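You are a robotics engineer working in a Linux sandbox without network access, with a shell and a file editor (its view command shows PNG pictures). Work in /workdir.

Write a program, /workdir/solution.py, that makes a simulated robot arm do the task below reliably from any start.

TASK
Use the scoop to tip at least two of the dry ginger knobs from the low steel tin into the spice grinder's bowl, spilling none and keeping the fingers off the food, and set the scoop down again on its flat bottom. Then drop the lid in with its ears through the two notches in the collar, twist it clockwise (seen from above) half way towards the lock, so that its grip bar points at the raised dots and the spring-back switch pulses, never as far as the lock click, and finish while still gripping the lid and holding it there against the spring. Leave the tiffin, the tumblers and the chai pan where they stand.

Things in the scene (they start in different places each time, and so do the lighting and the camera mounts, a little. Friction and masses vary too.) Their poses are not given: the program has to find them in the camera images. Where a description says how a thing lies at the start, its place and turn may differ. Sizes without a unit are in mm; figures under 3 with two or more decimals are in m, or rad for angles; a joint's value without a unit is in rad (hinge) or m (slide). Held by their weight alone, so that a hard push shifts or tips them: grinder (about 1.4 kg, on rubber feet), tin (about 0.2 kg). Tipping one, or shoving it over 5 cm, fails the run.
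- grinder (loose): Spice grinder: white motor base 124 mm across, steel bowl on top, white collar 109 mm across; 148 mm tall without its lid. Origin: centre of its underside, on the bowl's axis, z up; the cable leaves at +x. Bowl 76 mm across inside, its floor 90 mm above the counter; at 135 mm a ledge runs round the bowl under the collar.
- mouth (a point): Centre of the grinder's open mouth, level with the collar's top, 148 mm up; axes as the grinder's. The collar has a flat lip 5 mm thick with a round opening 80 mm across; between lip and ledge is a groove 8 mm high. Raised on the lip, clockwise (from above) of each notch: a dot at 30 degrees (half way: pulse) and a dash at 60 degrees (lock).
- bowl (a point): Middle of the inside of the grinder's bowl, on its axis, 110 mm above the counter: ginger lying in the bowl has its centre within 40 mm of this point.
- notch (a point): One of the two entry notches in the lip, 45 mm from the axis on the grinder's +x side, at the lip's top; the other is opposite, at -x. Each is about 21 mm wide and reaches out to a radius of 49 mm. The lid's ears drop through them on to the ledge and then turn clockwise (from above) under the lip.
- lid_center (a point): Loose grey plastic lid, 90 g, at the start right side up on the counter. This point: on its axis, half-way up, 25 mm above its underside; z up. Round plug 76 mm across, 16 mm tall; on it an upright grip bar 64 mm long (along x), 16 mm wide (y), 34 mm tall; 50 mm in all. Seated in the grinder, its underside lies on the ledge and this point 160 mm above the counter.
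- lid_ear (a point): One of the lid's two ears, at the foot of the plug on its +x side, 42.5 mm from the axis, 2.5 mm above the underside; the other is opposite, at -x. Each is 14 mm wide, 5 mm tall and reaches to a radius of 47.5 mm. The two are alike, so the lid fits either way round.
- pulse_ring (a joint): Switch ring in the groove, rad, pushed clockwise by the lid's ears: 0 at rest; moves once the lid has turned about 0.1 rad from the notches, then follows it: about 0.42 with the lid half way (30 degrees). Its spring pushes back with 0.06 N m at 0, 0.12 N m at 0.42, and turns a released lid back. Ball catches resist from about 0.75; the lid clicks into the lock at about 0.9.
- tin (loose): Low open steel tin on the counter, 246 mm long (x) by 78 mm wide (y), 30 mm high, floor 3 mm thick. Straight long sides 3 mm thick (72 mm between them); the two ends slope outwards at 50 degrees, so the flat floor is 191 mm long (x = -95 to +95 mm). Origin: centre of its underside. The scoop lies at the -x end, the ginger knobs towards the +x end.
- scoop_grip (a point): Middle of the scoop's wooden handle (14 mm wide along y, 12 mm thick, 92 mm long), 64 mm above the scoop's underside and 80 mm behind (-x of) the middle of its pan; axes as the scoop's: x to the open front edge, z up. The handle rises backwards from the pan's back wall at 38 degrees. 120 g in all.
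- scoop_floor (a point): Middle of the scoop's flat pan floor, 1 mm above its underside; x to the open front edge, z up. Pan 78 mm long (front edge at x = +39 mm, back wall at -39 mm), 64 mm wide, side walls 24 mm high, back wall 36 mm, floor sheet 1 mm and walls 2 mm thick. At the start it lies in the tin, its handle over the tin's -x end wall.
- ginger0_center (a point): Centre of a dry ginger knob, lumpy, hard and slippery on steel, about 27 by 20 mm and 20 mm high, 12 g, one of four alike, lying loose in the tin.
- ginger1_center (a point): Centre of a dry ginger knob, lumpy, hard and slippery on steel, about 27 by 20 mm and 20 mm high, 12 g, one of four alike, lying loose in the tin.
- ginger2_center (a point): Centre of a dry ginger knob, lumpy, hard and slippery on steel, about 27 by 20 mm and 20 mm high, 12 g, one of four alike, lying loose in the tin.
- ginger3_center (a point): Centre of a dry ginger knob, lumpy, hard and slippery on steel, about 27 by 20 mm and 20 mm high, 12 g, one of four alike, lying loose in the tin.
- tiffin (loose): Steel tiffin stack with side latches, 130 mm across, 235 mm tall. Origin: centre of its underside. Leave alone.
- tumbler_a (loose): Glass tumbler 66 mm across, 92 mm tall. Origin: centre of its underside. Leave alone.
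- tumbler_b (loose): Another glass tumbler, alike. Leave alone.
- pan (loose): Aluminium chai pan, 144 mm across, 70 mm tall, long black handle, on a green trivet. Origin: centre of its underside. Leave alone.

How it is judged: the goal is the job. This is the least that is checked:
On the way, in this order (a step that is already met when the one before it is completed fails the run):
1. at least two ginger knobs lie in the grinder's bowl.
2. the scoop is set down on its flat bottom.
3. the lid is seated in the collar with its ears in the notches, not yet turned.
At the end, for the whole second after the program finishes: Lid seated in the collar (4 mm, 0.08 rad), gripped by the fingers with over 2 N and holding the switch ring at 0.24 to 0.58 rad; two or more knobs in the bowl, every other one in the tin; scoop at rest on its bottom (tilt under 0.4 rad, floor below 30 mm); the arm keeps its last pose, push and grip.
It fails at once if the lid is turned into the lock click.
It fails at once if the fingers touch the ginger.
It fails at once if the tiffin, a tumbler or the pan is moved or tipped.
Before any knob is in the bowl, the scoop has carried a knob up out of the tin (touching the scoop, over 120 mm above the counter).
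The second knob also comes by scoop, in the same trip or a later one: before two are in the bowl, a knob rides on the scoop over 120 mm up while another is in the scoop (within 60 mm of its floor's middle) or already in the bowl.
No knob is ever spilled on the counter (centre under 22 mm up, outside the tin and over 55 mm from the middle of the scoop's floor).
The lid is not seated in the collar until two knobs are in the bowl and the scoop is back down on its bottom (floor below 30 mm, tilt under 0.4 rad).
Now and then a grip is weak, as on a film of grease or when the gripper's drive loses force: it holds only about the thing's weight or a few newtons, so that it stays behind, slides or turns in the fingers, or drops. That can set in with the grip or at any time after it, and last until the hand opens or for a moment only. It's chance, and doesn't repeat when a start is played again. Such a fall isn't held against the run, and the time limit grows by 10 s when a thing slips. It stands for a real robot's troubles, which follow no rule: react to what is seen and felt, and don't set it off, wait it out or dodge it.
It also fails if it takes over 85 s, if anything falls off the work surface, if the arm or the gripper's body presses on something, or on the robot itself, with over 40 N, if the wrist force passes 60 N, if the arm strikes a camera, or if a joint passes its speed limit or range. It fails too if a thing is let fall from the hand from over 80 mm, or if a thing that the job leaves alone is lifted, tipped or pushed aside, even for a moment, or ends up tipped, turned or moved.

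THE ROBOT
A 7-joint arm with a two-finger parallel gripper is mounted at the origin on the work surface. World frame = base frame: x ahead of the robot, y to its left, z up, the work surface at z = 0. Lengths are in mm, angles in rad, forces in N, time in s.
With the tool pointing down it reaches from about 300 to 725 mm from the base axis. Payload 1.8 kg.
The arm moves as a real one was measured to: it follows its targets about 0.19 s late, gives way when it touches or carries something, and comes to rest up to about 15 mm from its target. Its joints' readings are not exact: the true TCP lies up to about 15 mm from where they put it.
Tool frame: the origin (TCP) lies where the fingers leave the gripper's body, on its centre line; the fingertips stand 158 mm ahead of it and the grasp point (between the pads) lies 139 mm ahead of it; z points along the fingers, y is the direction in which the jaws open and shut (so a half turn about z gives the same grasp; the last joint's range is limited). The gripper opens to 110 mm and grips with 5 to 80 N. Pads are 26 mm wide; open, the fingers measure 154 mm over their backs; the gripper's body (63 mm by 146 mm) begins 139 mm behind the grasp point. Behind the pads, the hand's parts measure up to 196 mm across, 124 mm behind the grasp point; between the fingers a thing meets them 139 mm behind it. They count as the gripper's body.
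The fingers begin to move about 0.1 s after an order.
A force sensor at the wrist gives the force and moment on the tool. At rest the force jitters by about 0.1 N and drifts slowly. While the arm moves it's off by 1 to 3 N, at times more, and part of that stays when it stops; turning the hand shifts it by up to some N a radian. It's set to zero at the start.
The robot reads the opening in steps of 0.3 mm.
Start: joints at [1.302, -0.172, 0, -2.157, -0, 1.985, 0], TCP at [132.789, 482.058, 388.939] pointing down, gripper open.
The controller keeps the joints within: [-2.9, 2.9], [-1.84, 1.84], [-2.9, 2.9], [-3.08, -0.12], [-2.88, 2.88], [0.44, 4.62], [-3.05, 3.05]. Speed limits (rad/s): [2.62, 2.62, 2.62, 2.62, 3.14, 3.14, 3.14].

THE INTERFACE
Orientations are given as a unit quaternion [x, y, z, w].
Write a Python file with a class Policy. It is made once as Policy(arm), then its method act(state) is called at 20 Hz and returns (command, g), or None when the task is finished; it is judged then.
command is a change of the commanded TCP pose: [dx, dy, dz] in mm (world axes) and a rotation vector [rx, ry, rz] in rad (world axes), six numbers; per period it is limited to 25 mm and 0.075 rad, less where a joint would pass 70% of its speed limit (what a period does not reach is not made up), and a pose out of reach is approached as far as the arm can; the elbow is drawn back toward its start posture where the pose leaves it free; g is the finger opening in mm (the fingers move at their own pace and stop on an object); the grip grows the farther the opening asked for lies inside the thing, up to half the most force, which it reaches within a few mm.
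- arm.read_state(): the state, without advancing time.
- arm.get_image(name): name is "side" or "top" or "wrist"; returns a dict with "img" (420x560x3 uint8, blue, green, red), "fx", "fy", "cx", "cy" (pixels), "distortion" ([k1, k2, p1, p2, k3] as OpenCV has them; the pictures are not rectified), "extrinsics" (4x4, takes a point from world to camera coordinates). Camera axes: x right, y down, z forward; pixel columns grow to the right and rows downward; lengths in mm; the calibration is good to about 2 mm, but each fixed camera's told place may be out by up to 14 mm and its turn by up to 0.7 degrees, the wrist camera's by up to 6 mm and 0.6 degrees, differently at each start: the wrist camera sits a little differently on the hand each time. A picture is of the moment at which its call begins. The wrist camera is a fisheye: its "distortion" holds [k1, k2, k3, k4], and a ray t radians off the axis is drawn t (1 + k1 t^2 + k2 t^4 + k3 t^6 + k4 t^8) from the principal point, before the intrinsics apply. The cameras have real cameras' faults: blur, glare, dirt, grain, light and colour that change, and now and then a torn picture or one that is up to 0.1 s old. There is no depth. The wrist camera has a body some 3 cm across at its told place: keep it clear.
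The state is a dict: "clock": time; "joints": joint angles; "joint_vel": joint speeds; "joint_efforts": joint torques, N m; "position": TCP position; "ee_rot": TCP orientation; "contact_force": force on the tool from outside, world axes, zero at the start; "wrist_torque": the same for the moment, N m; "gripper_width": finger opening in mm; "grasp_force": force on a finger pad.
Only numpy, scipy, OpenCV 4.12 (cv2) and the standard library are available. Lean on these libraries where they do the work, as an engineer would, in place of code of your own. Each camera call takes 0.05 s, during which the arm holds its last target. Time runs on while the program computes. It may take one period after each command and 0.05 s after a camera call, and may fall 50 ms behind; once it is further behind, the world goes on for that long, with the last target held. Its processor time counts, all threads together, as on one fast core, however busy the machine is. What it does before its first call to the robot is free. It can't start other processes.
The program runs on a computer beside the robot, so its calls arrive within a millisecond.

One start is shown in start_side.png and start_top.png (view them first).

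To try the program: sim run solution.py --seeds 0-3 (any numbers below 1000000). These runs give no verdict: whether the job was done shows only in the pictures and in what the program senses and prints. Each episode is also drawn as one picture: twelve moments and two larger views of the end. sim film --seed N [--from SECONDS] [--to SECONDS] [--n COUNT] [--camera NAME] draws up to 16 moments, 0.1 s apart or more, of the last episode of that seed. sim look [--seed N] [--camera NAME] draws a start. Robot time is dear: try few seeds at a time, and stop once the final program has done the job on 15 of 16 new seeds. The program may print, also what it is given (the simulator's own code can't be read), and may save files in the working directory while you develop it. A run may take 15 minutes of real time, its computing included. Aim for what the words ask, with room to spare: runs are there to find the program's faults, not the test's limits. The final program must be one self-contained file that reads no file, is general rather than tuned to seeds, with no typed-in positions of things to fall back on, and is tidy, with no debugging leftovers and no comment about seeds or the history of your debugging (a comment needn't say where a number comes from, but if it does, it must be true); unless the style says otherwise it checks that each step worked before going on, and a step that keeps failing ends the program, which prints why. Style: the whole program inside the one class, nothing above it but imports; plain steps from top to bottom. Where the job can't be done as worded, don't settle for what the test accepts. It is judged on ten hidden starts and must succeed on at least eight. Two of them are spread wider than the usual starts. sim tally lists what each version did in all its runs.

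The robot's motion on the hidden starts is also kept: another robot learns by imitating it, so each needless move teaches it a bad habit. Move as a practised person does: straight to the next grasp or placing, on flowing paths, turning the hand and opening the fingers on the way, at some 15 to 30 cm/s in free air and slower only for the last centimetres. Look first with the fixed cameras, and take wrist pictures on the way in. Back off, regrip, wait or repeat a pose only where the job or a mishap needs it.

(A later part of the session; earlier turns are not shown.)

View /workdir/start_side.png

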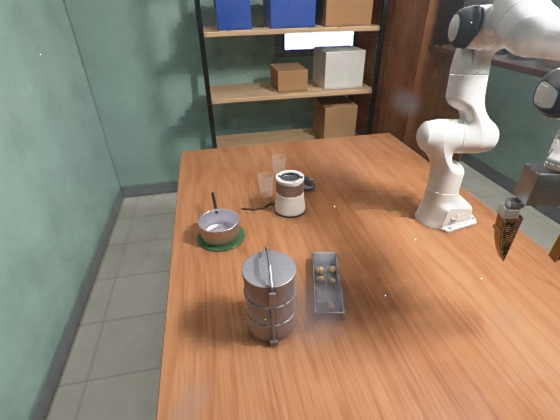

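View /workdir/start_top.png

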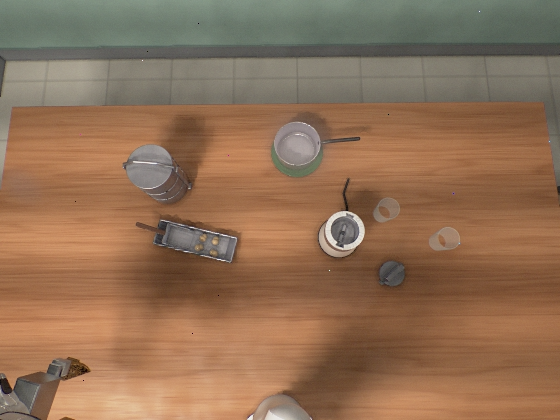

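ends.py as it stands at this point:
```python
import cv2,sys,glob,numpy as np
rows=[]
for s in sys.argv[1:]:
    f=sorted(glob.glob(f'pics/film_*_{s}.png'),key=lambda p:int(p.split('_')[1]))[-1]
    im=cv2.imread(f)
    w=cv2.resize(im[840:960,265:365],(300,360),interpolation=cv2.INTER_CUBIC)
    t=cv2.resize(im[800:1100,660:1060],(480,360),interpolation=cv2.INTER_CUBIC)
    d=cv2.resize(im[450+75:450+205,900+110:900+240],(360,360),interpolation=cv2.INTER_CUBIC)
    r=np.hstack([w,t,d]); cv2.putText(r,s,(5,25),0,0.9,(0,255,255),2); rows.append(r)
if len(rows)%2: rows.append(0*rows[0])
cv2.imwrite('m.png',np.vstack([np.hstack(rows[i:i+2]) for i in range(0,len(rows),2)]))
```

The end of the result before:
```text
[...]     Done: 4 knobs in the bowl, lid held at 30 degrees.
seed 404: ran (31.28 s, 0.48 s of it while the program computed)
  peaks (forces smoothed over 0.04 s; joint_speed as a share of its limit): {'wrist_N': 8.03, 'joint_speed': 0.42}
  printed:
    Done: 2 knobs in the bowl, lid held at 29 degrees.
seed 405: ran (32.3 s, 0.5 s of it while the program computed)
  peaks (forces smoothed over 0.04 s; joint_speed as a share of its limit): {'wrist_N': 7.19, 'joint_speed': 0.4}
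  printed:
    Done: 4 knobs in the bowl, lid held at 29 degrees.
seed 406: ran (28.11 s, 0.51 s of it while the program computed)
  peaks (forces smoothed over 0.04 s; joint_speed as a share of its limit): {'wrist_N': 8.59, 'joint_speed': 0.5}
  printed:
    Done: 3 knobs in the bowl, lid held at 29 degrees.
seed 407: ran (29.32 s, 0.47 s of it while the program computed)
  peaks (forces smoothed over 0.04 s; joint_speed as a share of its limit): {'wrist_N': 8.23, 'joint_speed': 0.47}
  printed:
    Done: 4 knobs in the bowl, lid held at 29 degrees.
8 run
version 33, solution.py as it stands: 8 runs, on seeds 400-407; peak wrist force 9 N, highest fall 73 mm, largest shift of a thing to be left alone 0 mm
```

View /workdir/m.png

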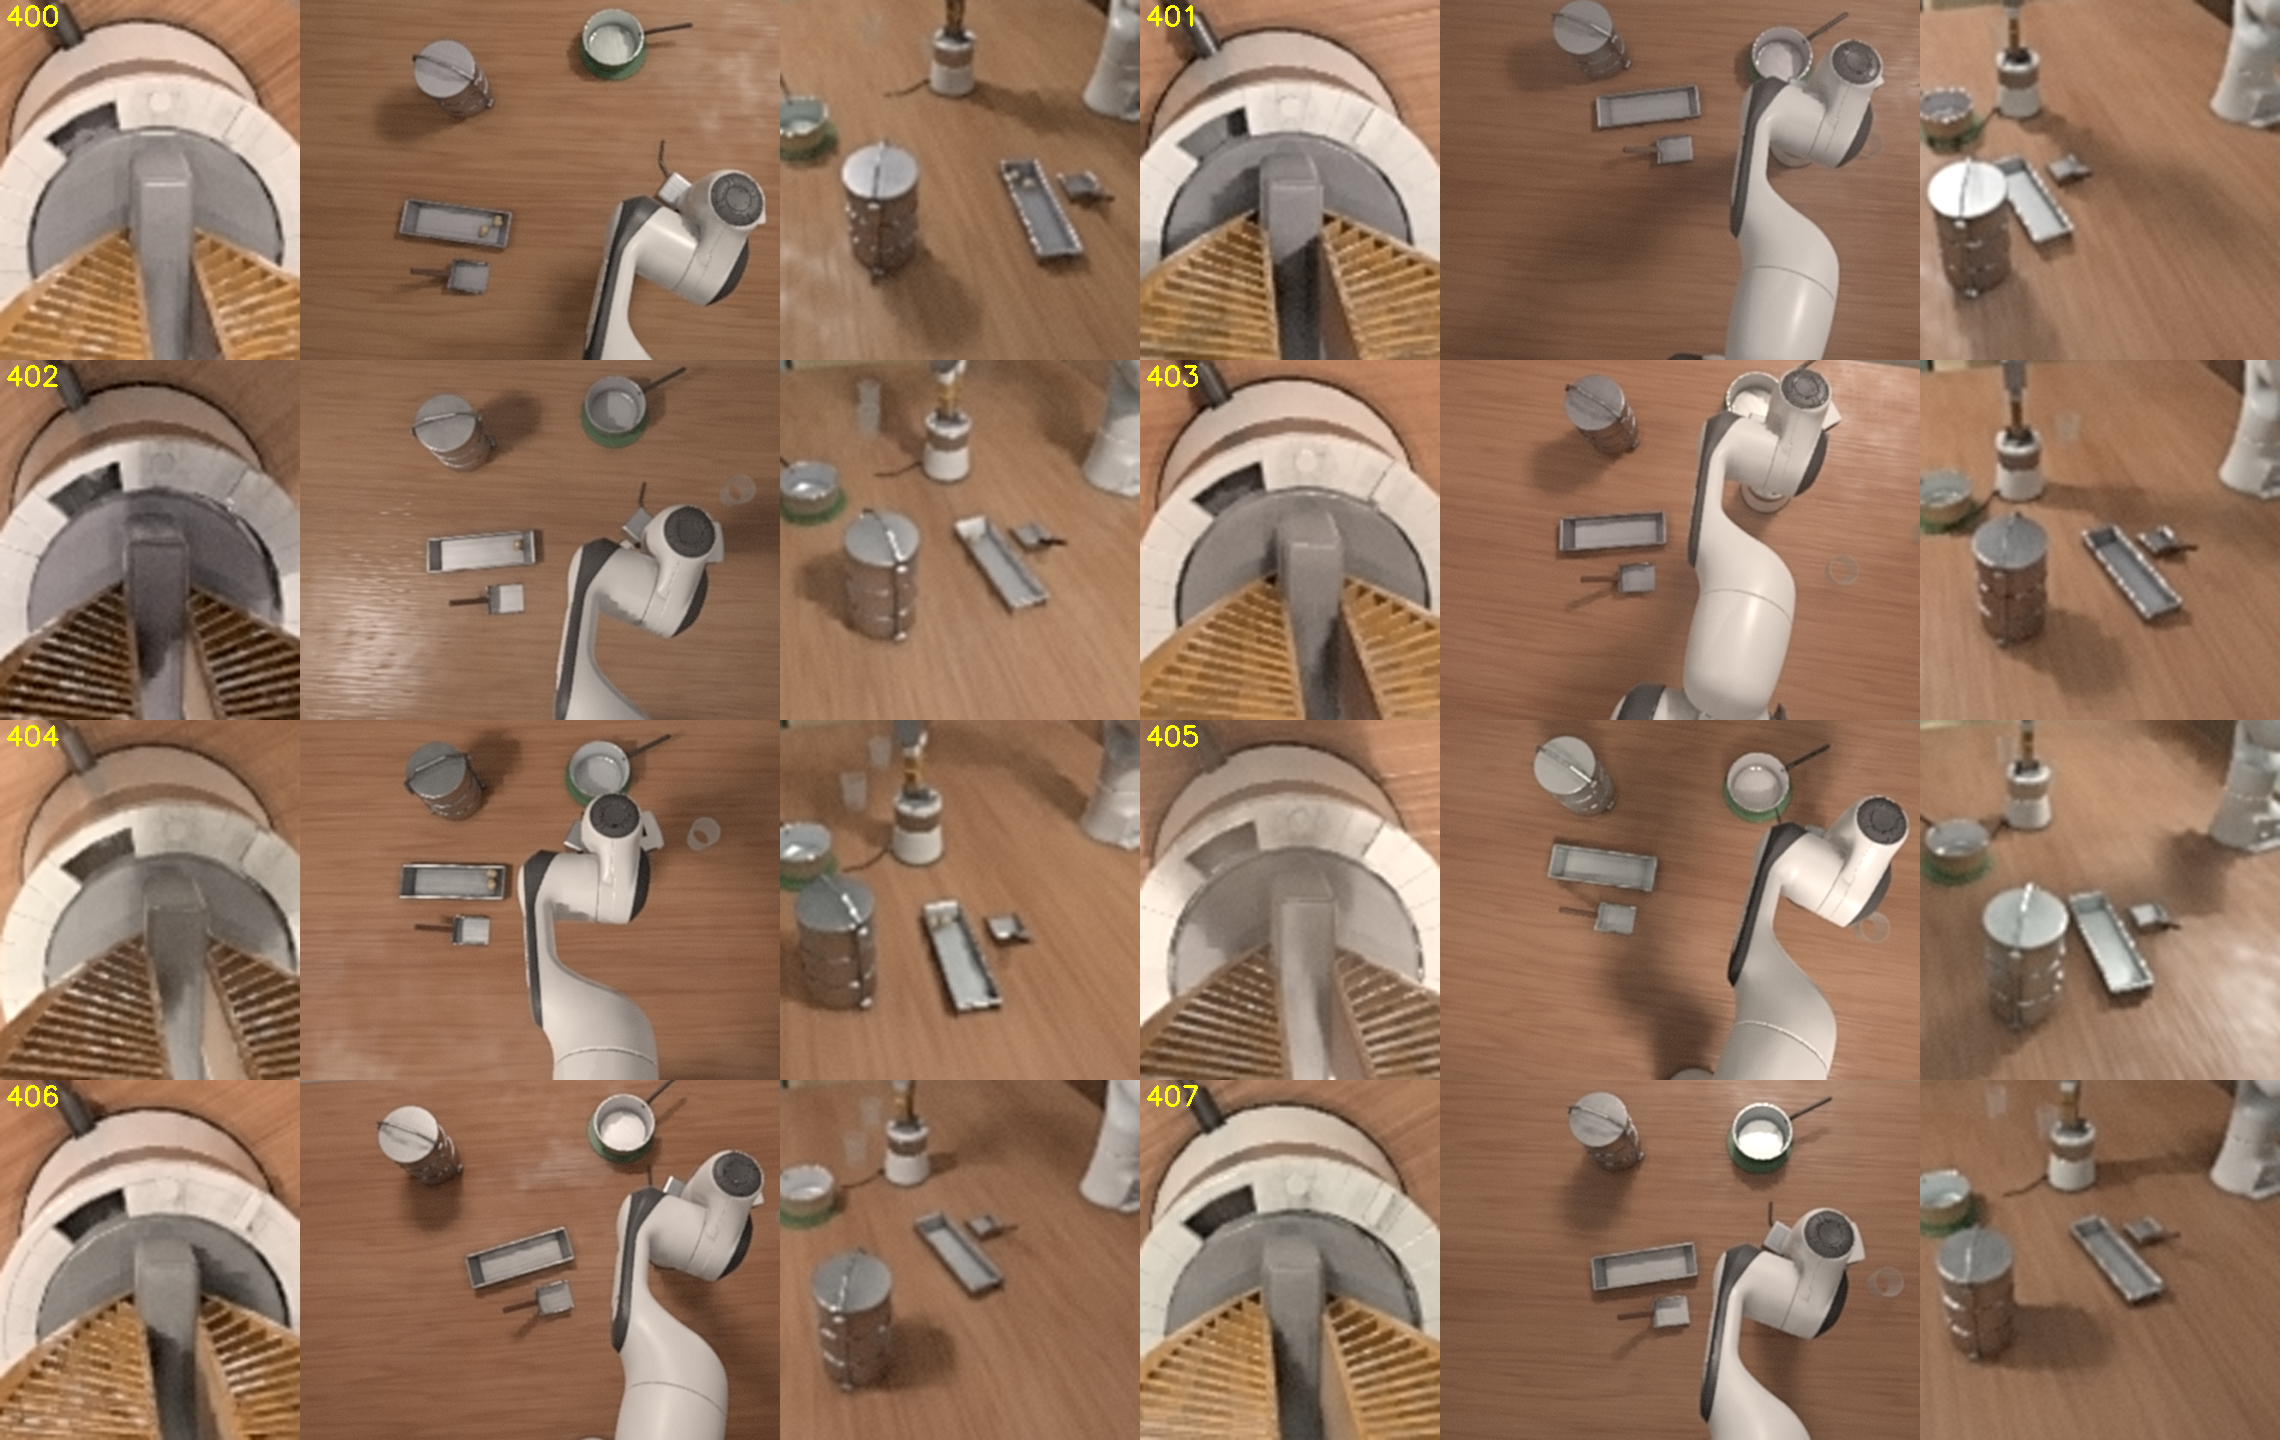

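```bash
cd /workdir; sim film --seed 406 --from 7.5 --to 15 --n 16 --camera wrist; cp $(ls -t pics/part_*_406.png | head -1) m2.png; sim run solution.py --seeds 408-415 | grep -v drawn; sim tally | tail -1; python3 ends.py 408 409 410 411 412 413 414 415
```

View /workdir/m2.png

View /workdir/m.png

```text
picture: /workdir/pics/part_14_406.png
seed 408: ran (34.3 s, 0.55 s of it while the program computed)
  peaks (forces smoothed over 0.04 s; joint_speed as a share of its limit): {'wrist_N': 6.39, 'joint_speed': 0.47}
  printed:
    24.8 s: the lid has left the fingers
    Done: 4 knobs in the bowl, lid held at 29 degrees.
seed 409: ran (28.7 s, 0.55 s of it while the program computed)
  peaks (forces smoothed over 0.04 s; joint_speed as a share of its limit): {'wrist_N': 8.2, 'joint_speed': 0.49}
  printed:
    Done: 2 knobs in the bowl, lid held at 29 degrees.
seed 410: ran (29.72 s, 0.53 s of it while the program computed)
  peaks (forces smoothed over 0.04 s; joint_speed as a share of its limit): {'wrist_N': 6.87, 'joint_speed': 0.39}
  printed:
    Done: 4 knobs in the bowl, lid held at 29 degrees.
seed 411: ran (29.72 s, 0.53 s of it while the program computed)
  peaks (forces smoothed over 0.04 s; joint_speed as a share of its limit): {'wrist_N': 7.19, 'joint_speed': 0.47}
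  printed:
    Done: 4 knobs in the bowl, lid held at 29 degrees.
seed 412: ran (28.81 s, 0.51 s of it while the program computed)
  peaks (forces smoothed over 0.04 s; joint_speed as a share of its limit): {'wrist_N': 7.82, 'joint_speed': 0.41}
  printed:
    Done: 2 knobs in the bowl, lid held at 28 degrees.
seed 413: ran (30.93 s, 0.38 s of it while the program computed)
  peaks (forces smoothed over 0.04 s; joint_speed as a share of its limit): {'wrist_N': 8.42, 'joint_speed': 0.41}
  printed:
    Done: 3 knobs in the bowl, lid held at 29 degrees.
seed 414: ran (28.18 s, 0.48 s of it while the program computed)
  peaks (forces smoothed over 0.04 s; joint_speed as a share of its limit): {'wrist_N': 7.9, 'joint_speed': 0.6}
  printed:
    Done: 4 knobs in the bowl, lid held at 29 degrees.
seed 415: ran (28.16 s, 0.51 s of it while the program computed)
  peaks (forces smoothed over 0.04 s; joint_speed as a share of its limit): {'wrist_N': 6.97, 'joint_speed': 0.64}
  printed:
    Done: 4 knobs in the bowl, lid held at 29 degrees.
8 run
version 33, solution.py as it stands: 16 runs, on seeds 400-415; peak wrist force 9 N, highest fall 90 mm, largest shift of a thing to be left alone 0 mm
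```

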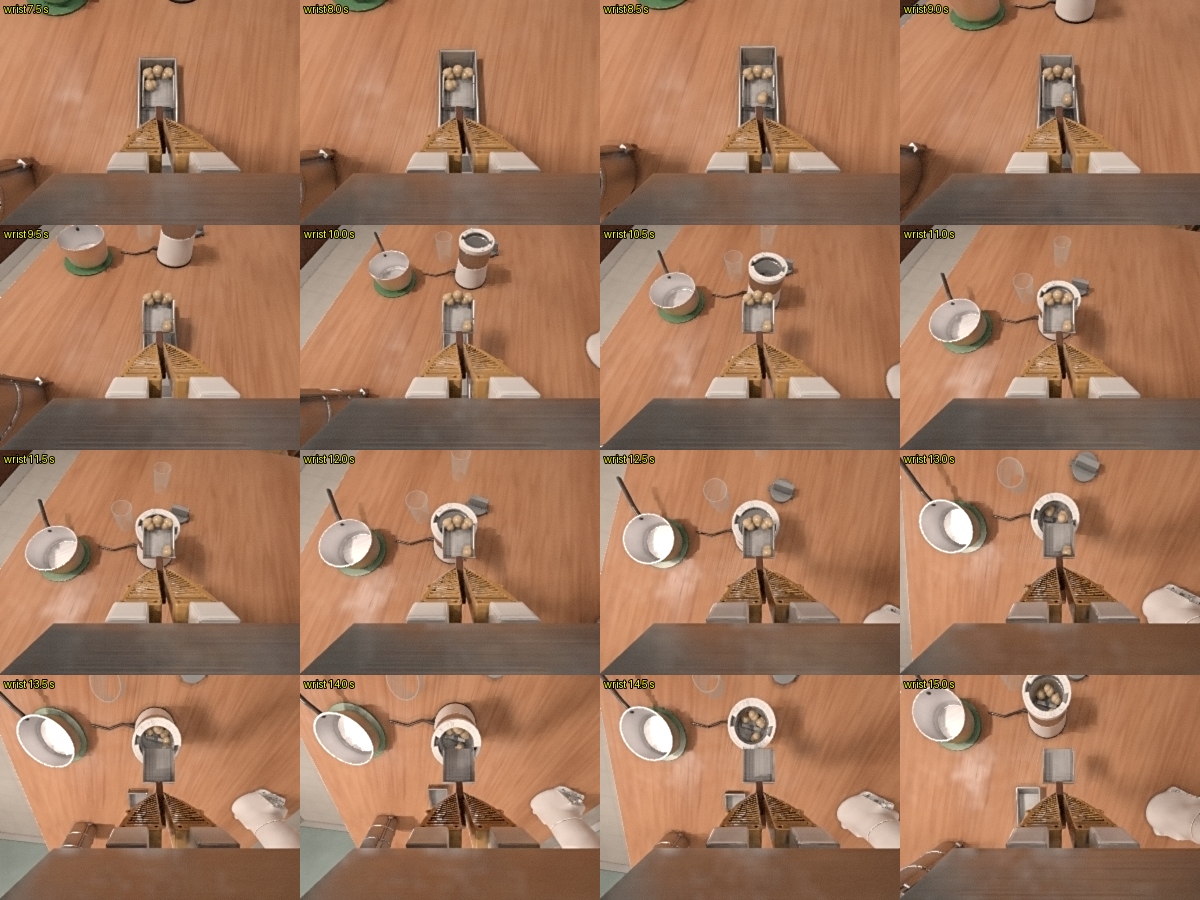

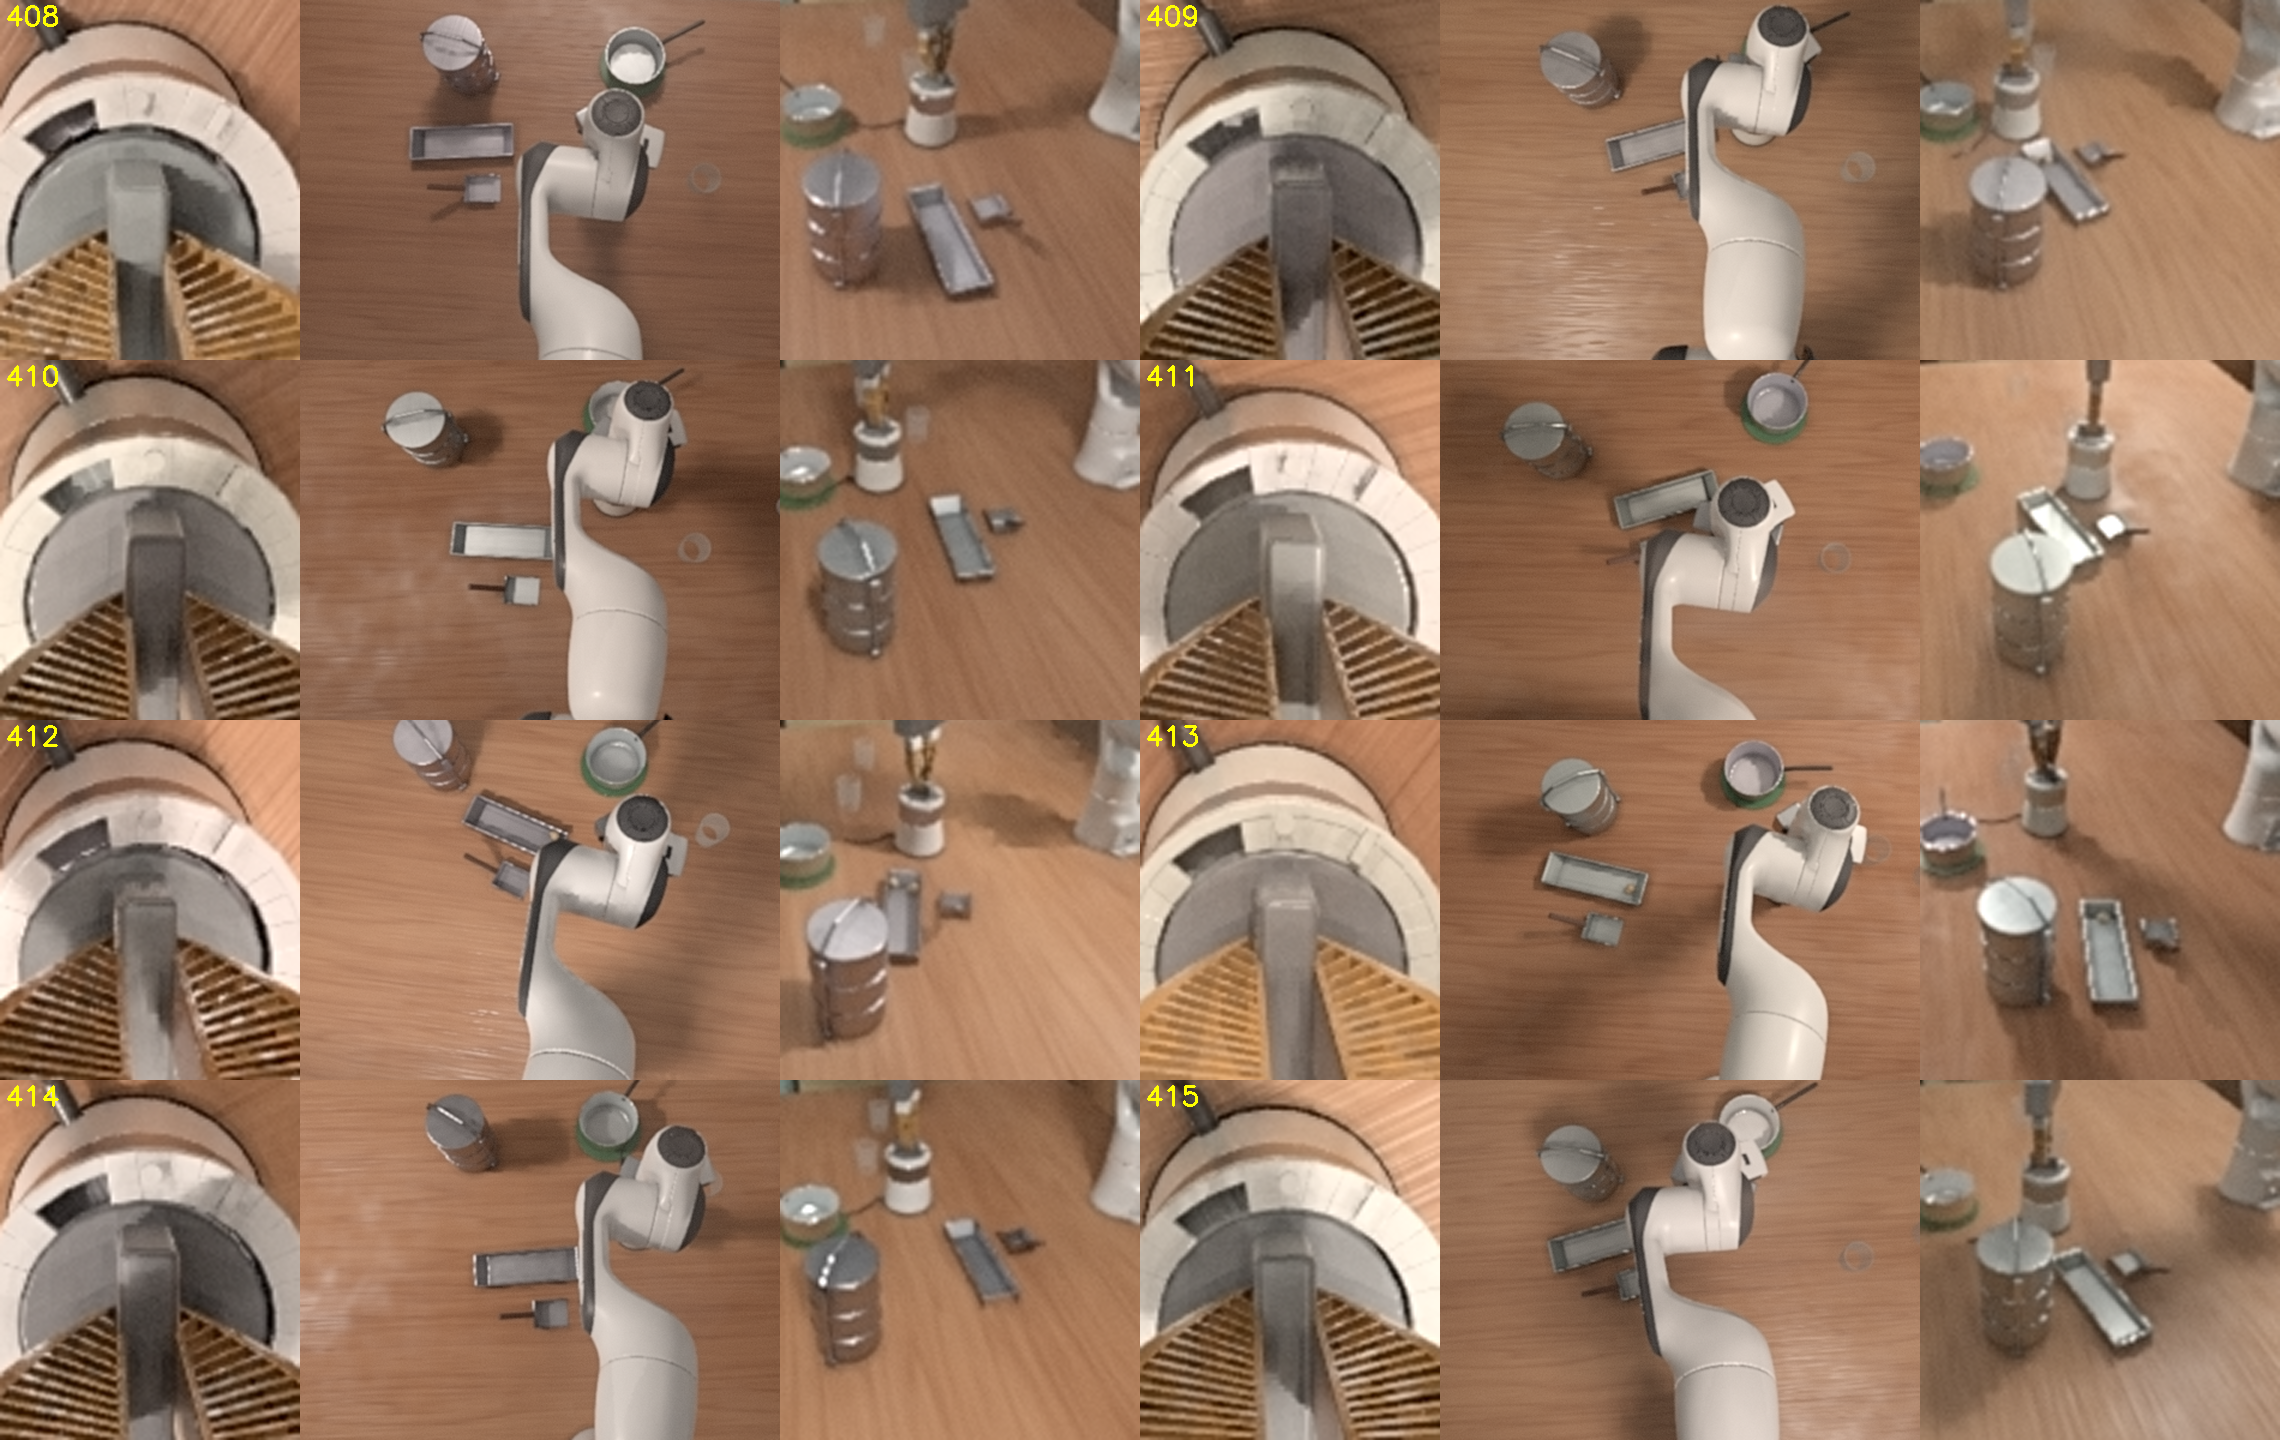

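```bash
cd /workdir; sim film --seed 408 --from 23 --to 29 --n 16 --camera wrist; cp $(ls -t pics/part_*_408.png | head -1) m2.png; sim tally --help 2>&1 | head -5
for a in 400:33.1 401:29.0 402:29.1 403:30.6 404:31.3 405:32.3 407:29.3 408:30 409:28.7 410:29.7 411:29.7 412:28.8 413:30.9 414:28.2 415:28.2; do s=${a%:*}; T=${a#*:}; sim film --seed $s --from $(python3 -c "print($T-15)") --to $(python3 -c "print($T-9.4)") --n 8 --camera wrist >/dev/null; done
python3 - <<'E'
import cv2,glob,numpy as np
R=[]
for s in (400,401,402,403,404,405,407,408,409,410,411,412,413,414,415):
    im=cv2.imread(sorted(glob.glob(f'pics/part_*_{s}.png'),key=lambda p:int(p.split('_')[1]))[-1])
    r=np.hstack([im[i*225:i*225+135,j*300+55:j*300+225] for i in range(2) for j in range(4)]);cv2.putText(r,str(s),(2,16),0,.6,(0,255,255),2);R.append(r)
cv2.imwrite('m.png',cv2.resize(np.vstack(R[:8]),None,fx=1.45,fy=1.45,interpolation=cv2.INTER_CUBIC));cv2.imwrite('m3.png',cv2.resize(np.vstack(R[8:]),None,fx=1.45,fy=1.45,interpolation=cv2.INTER_CUBIC))
E
```

View /workdir/m2.png

View /workdir/m.png

View /workdir/m3.png

```text
picture: /workdir/pics/part_15_408.png
usage: sim tally [-h] [program]

positional arguments:
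  program
```

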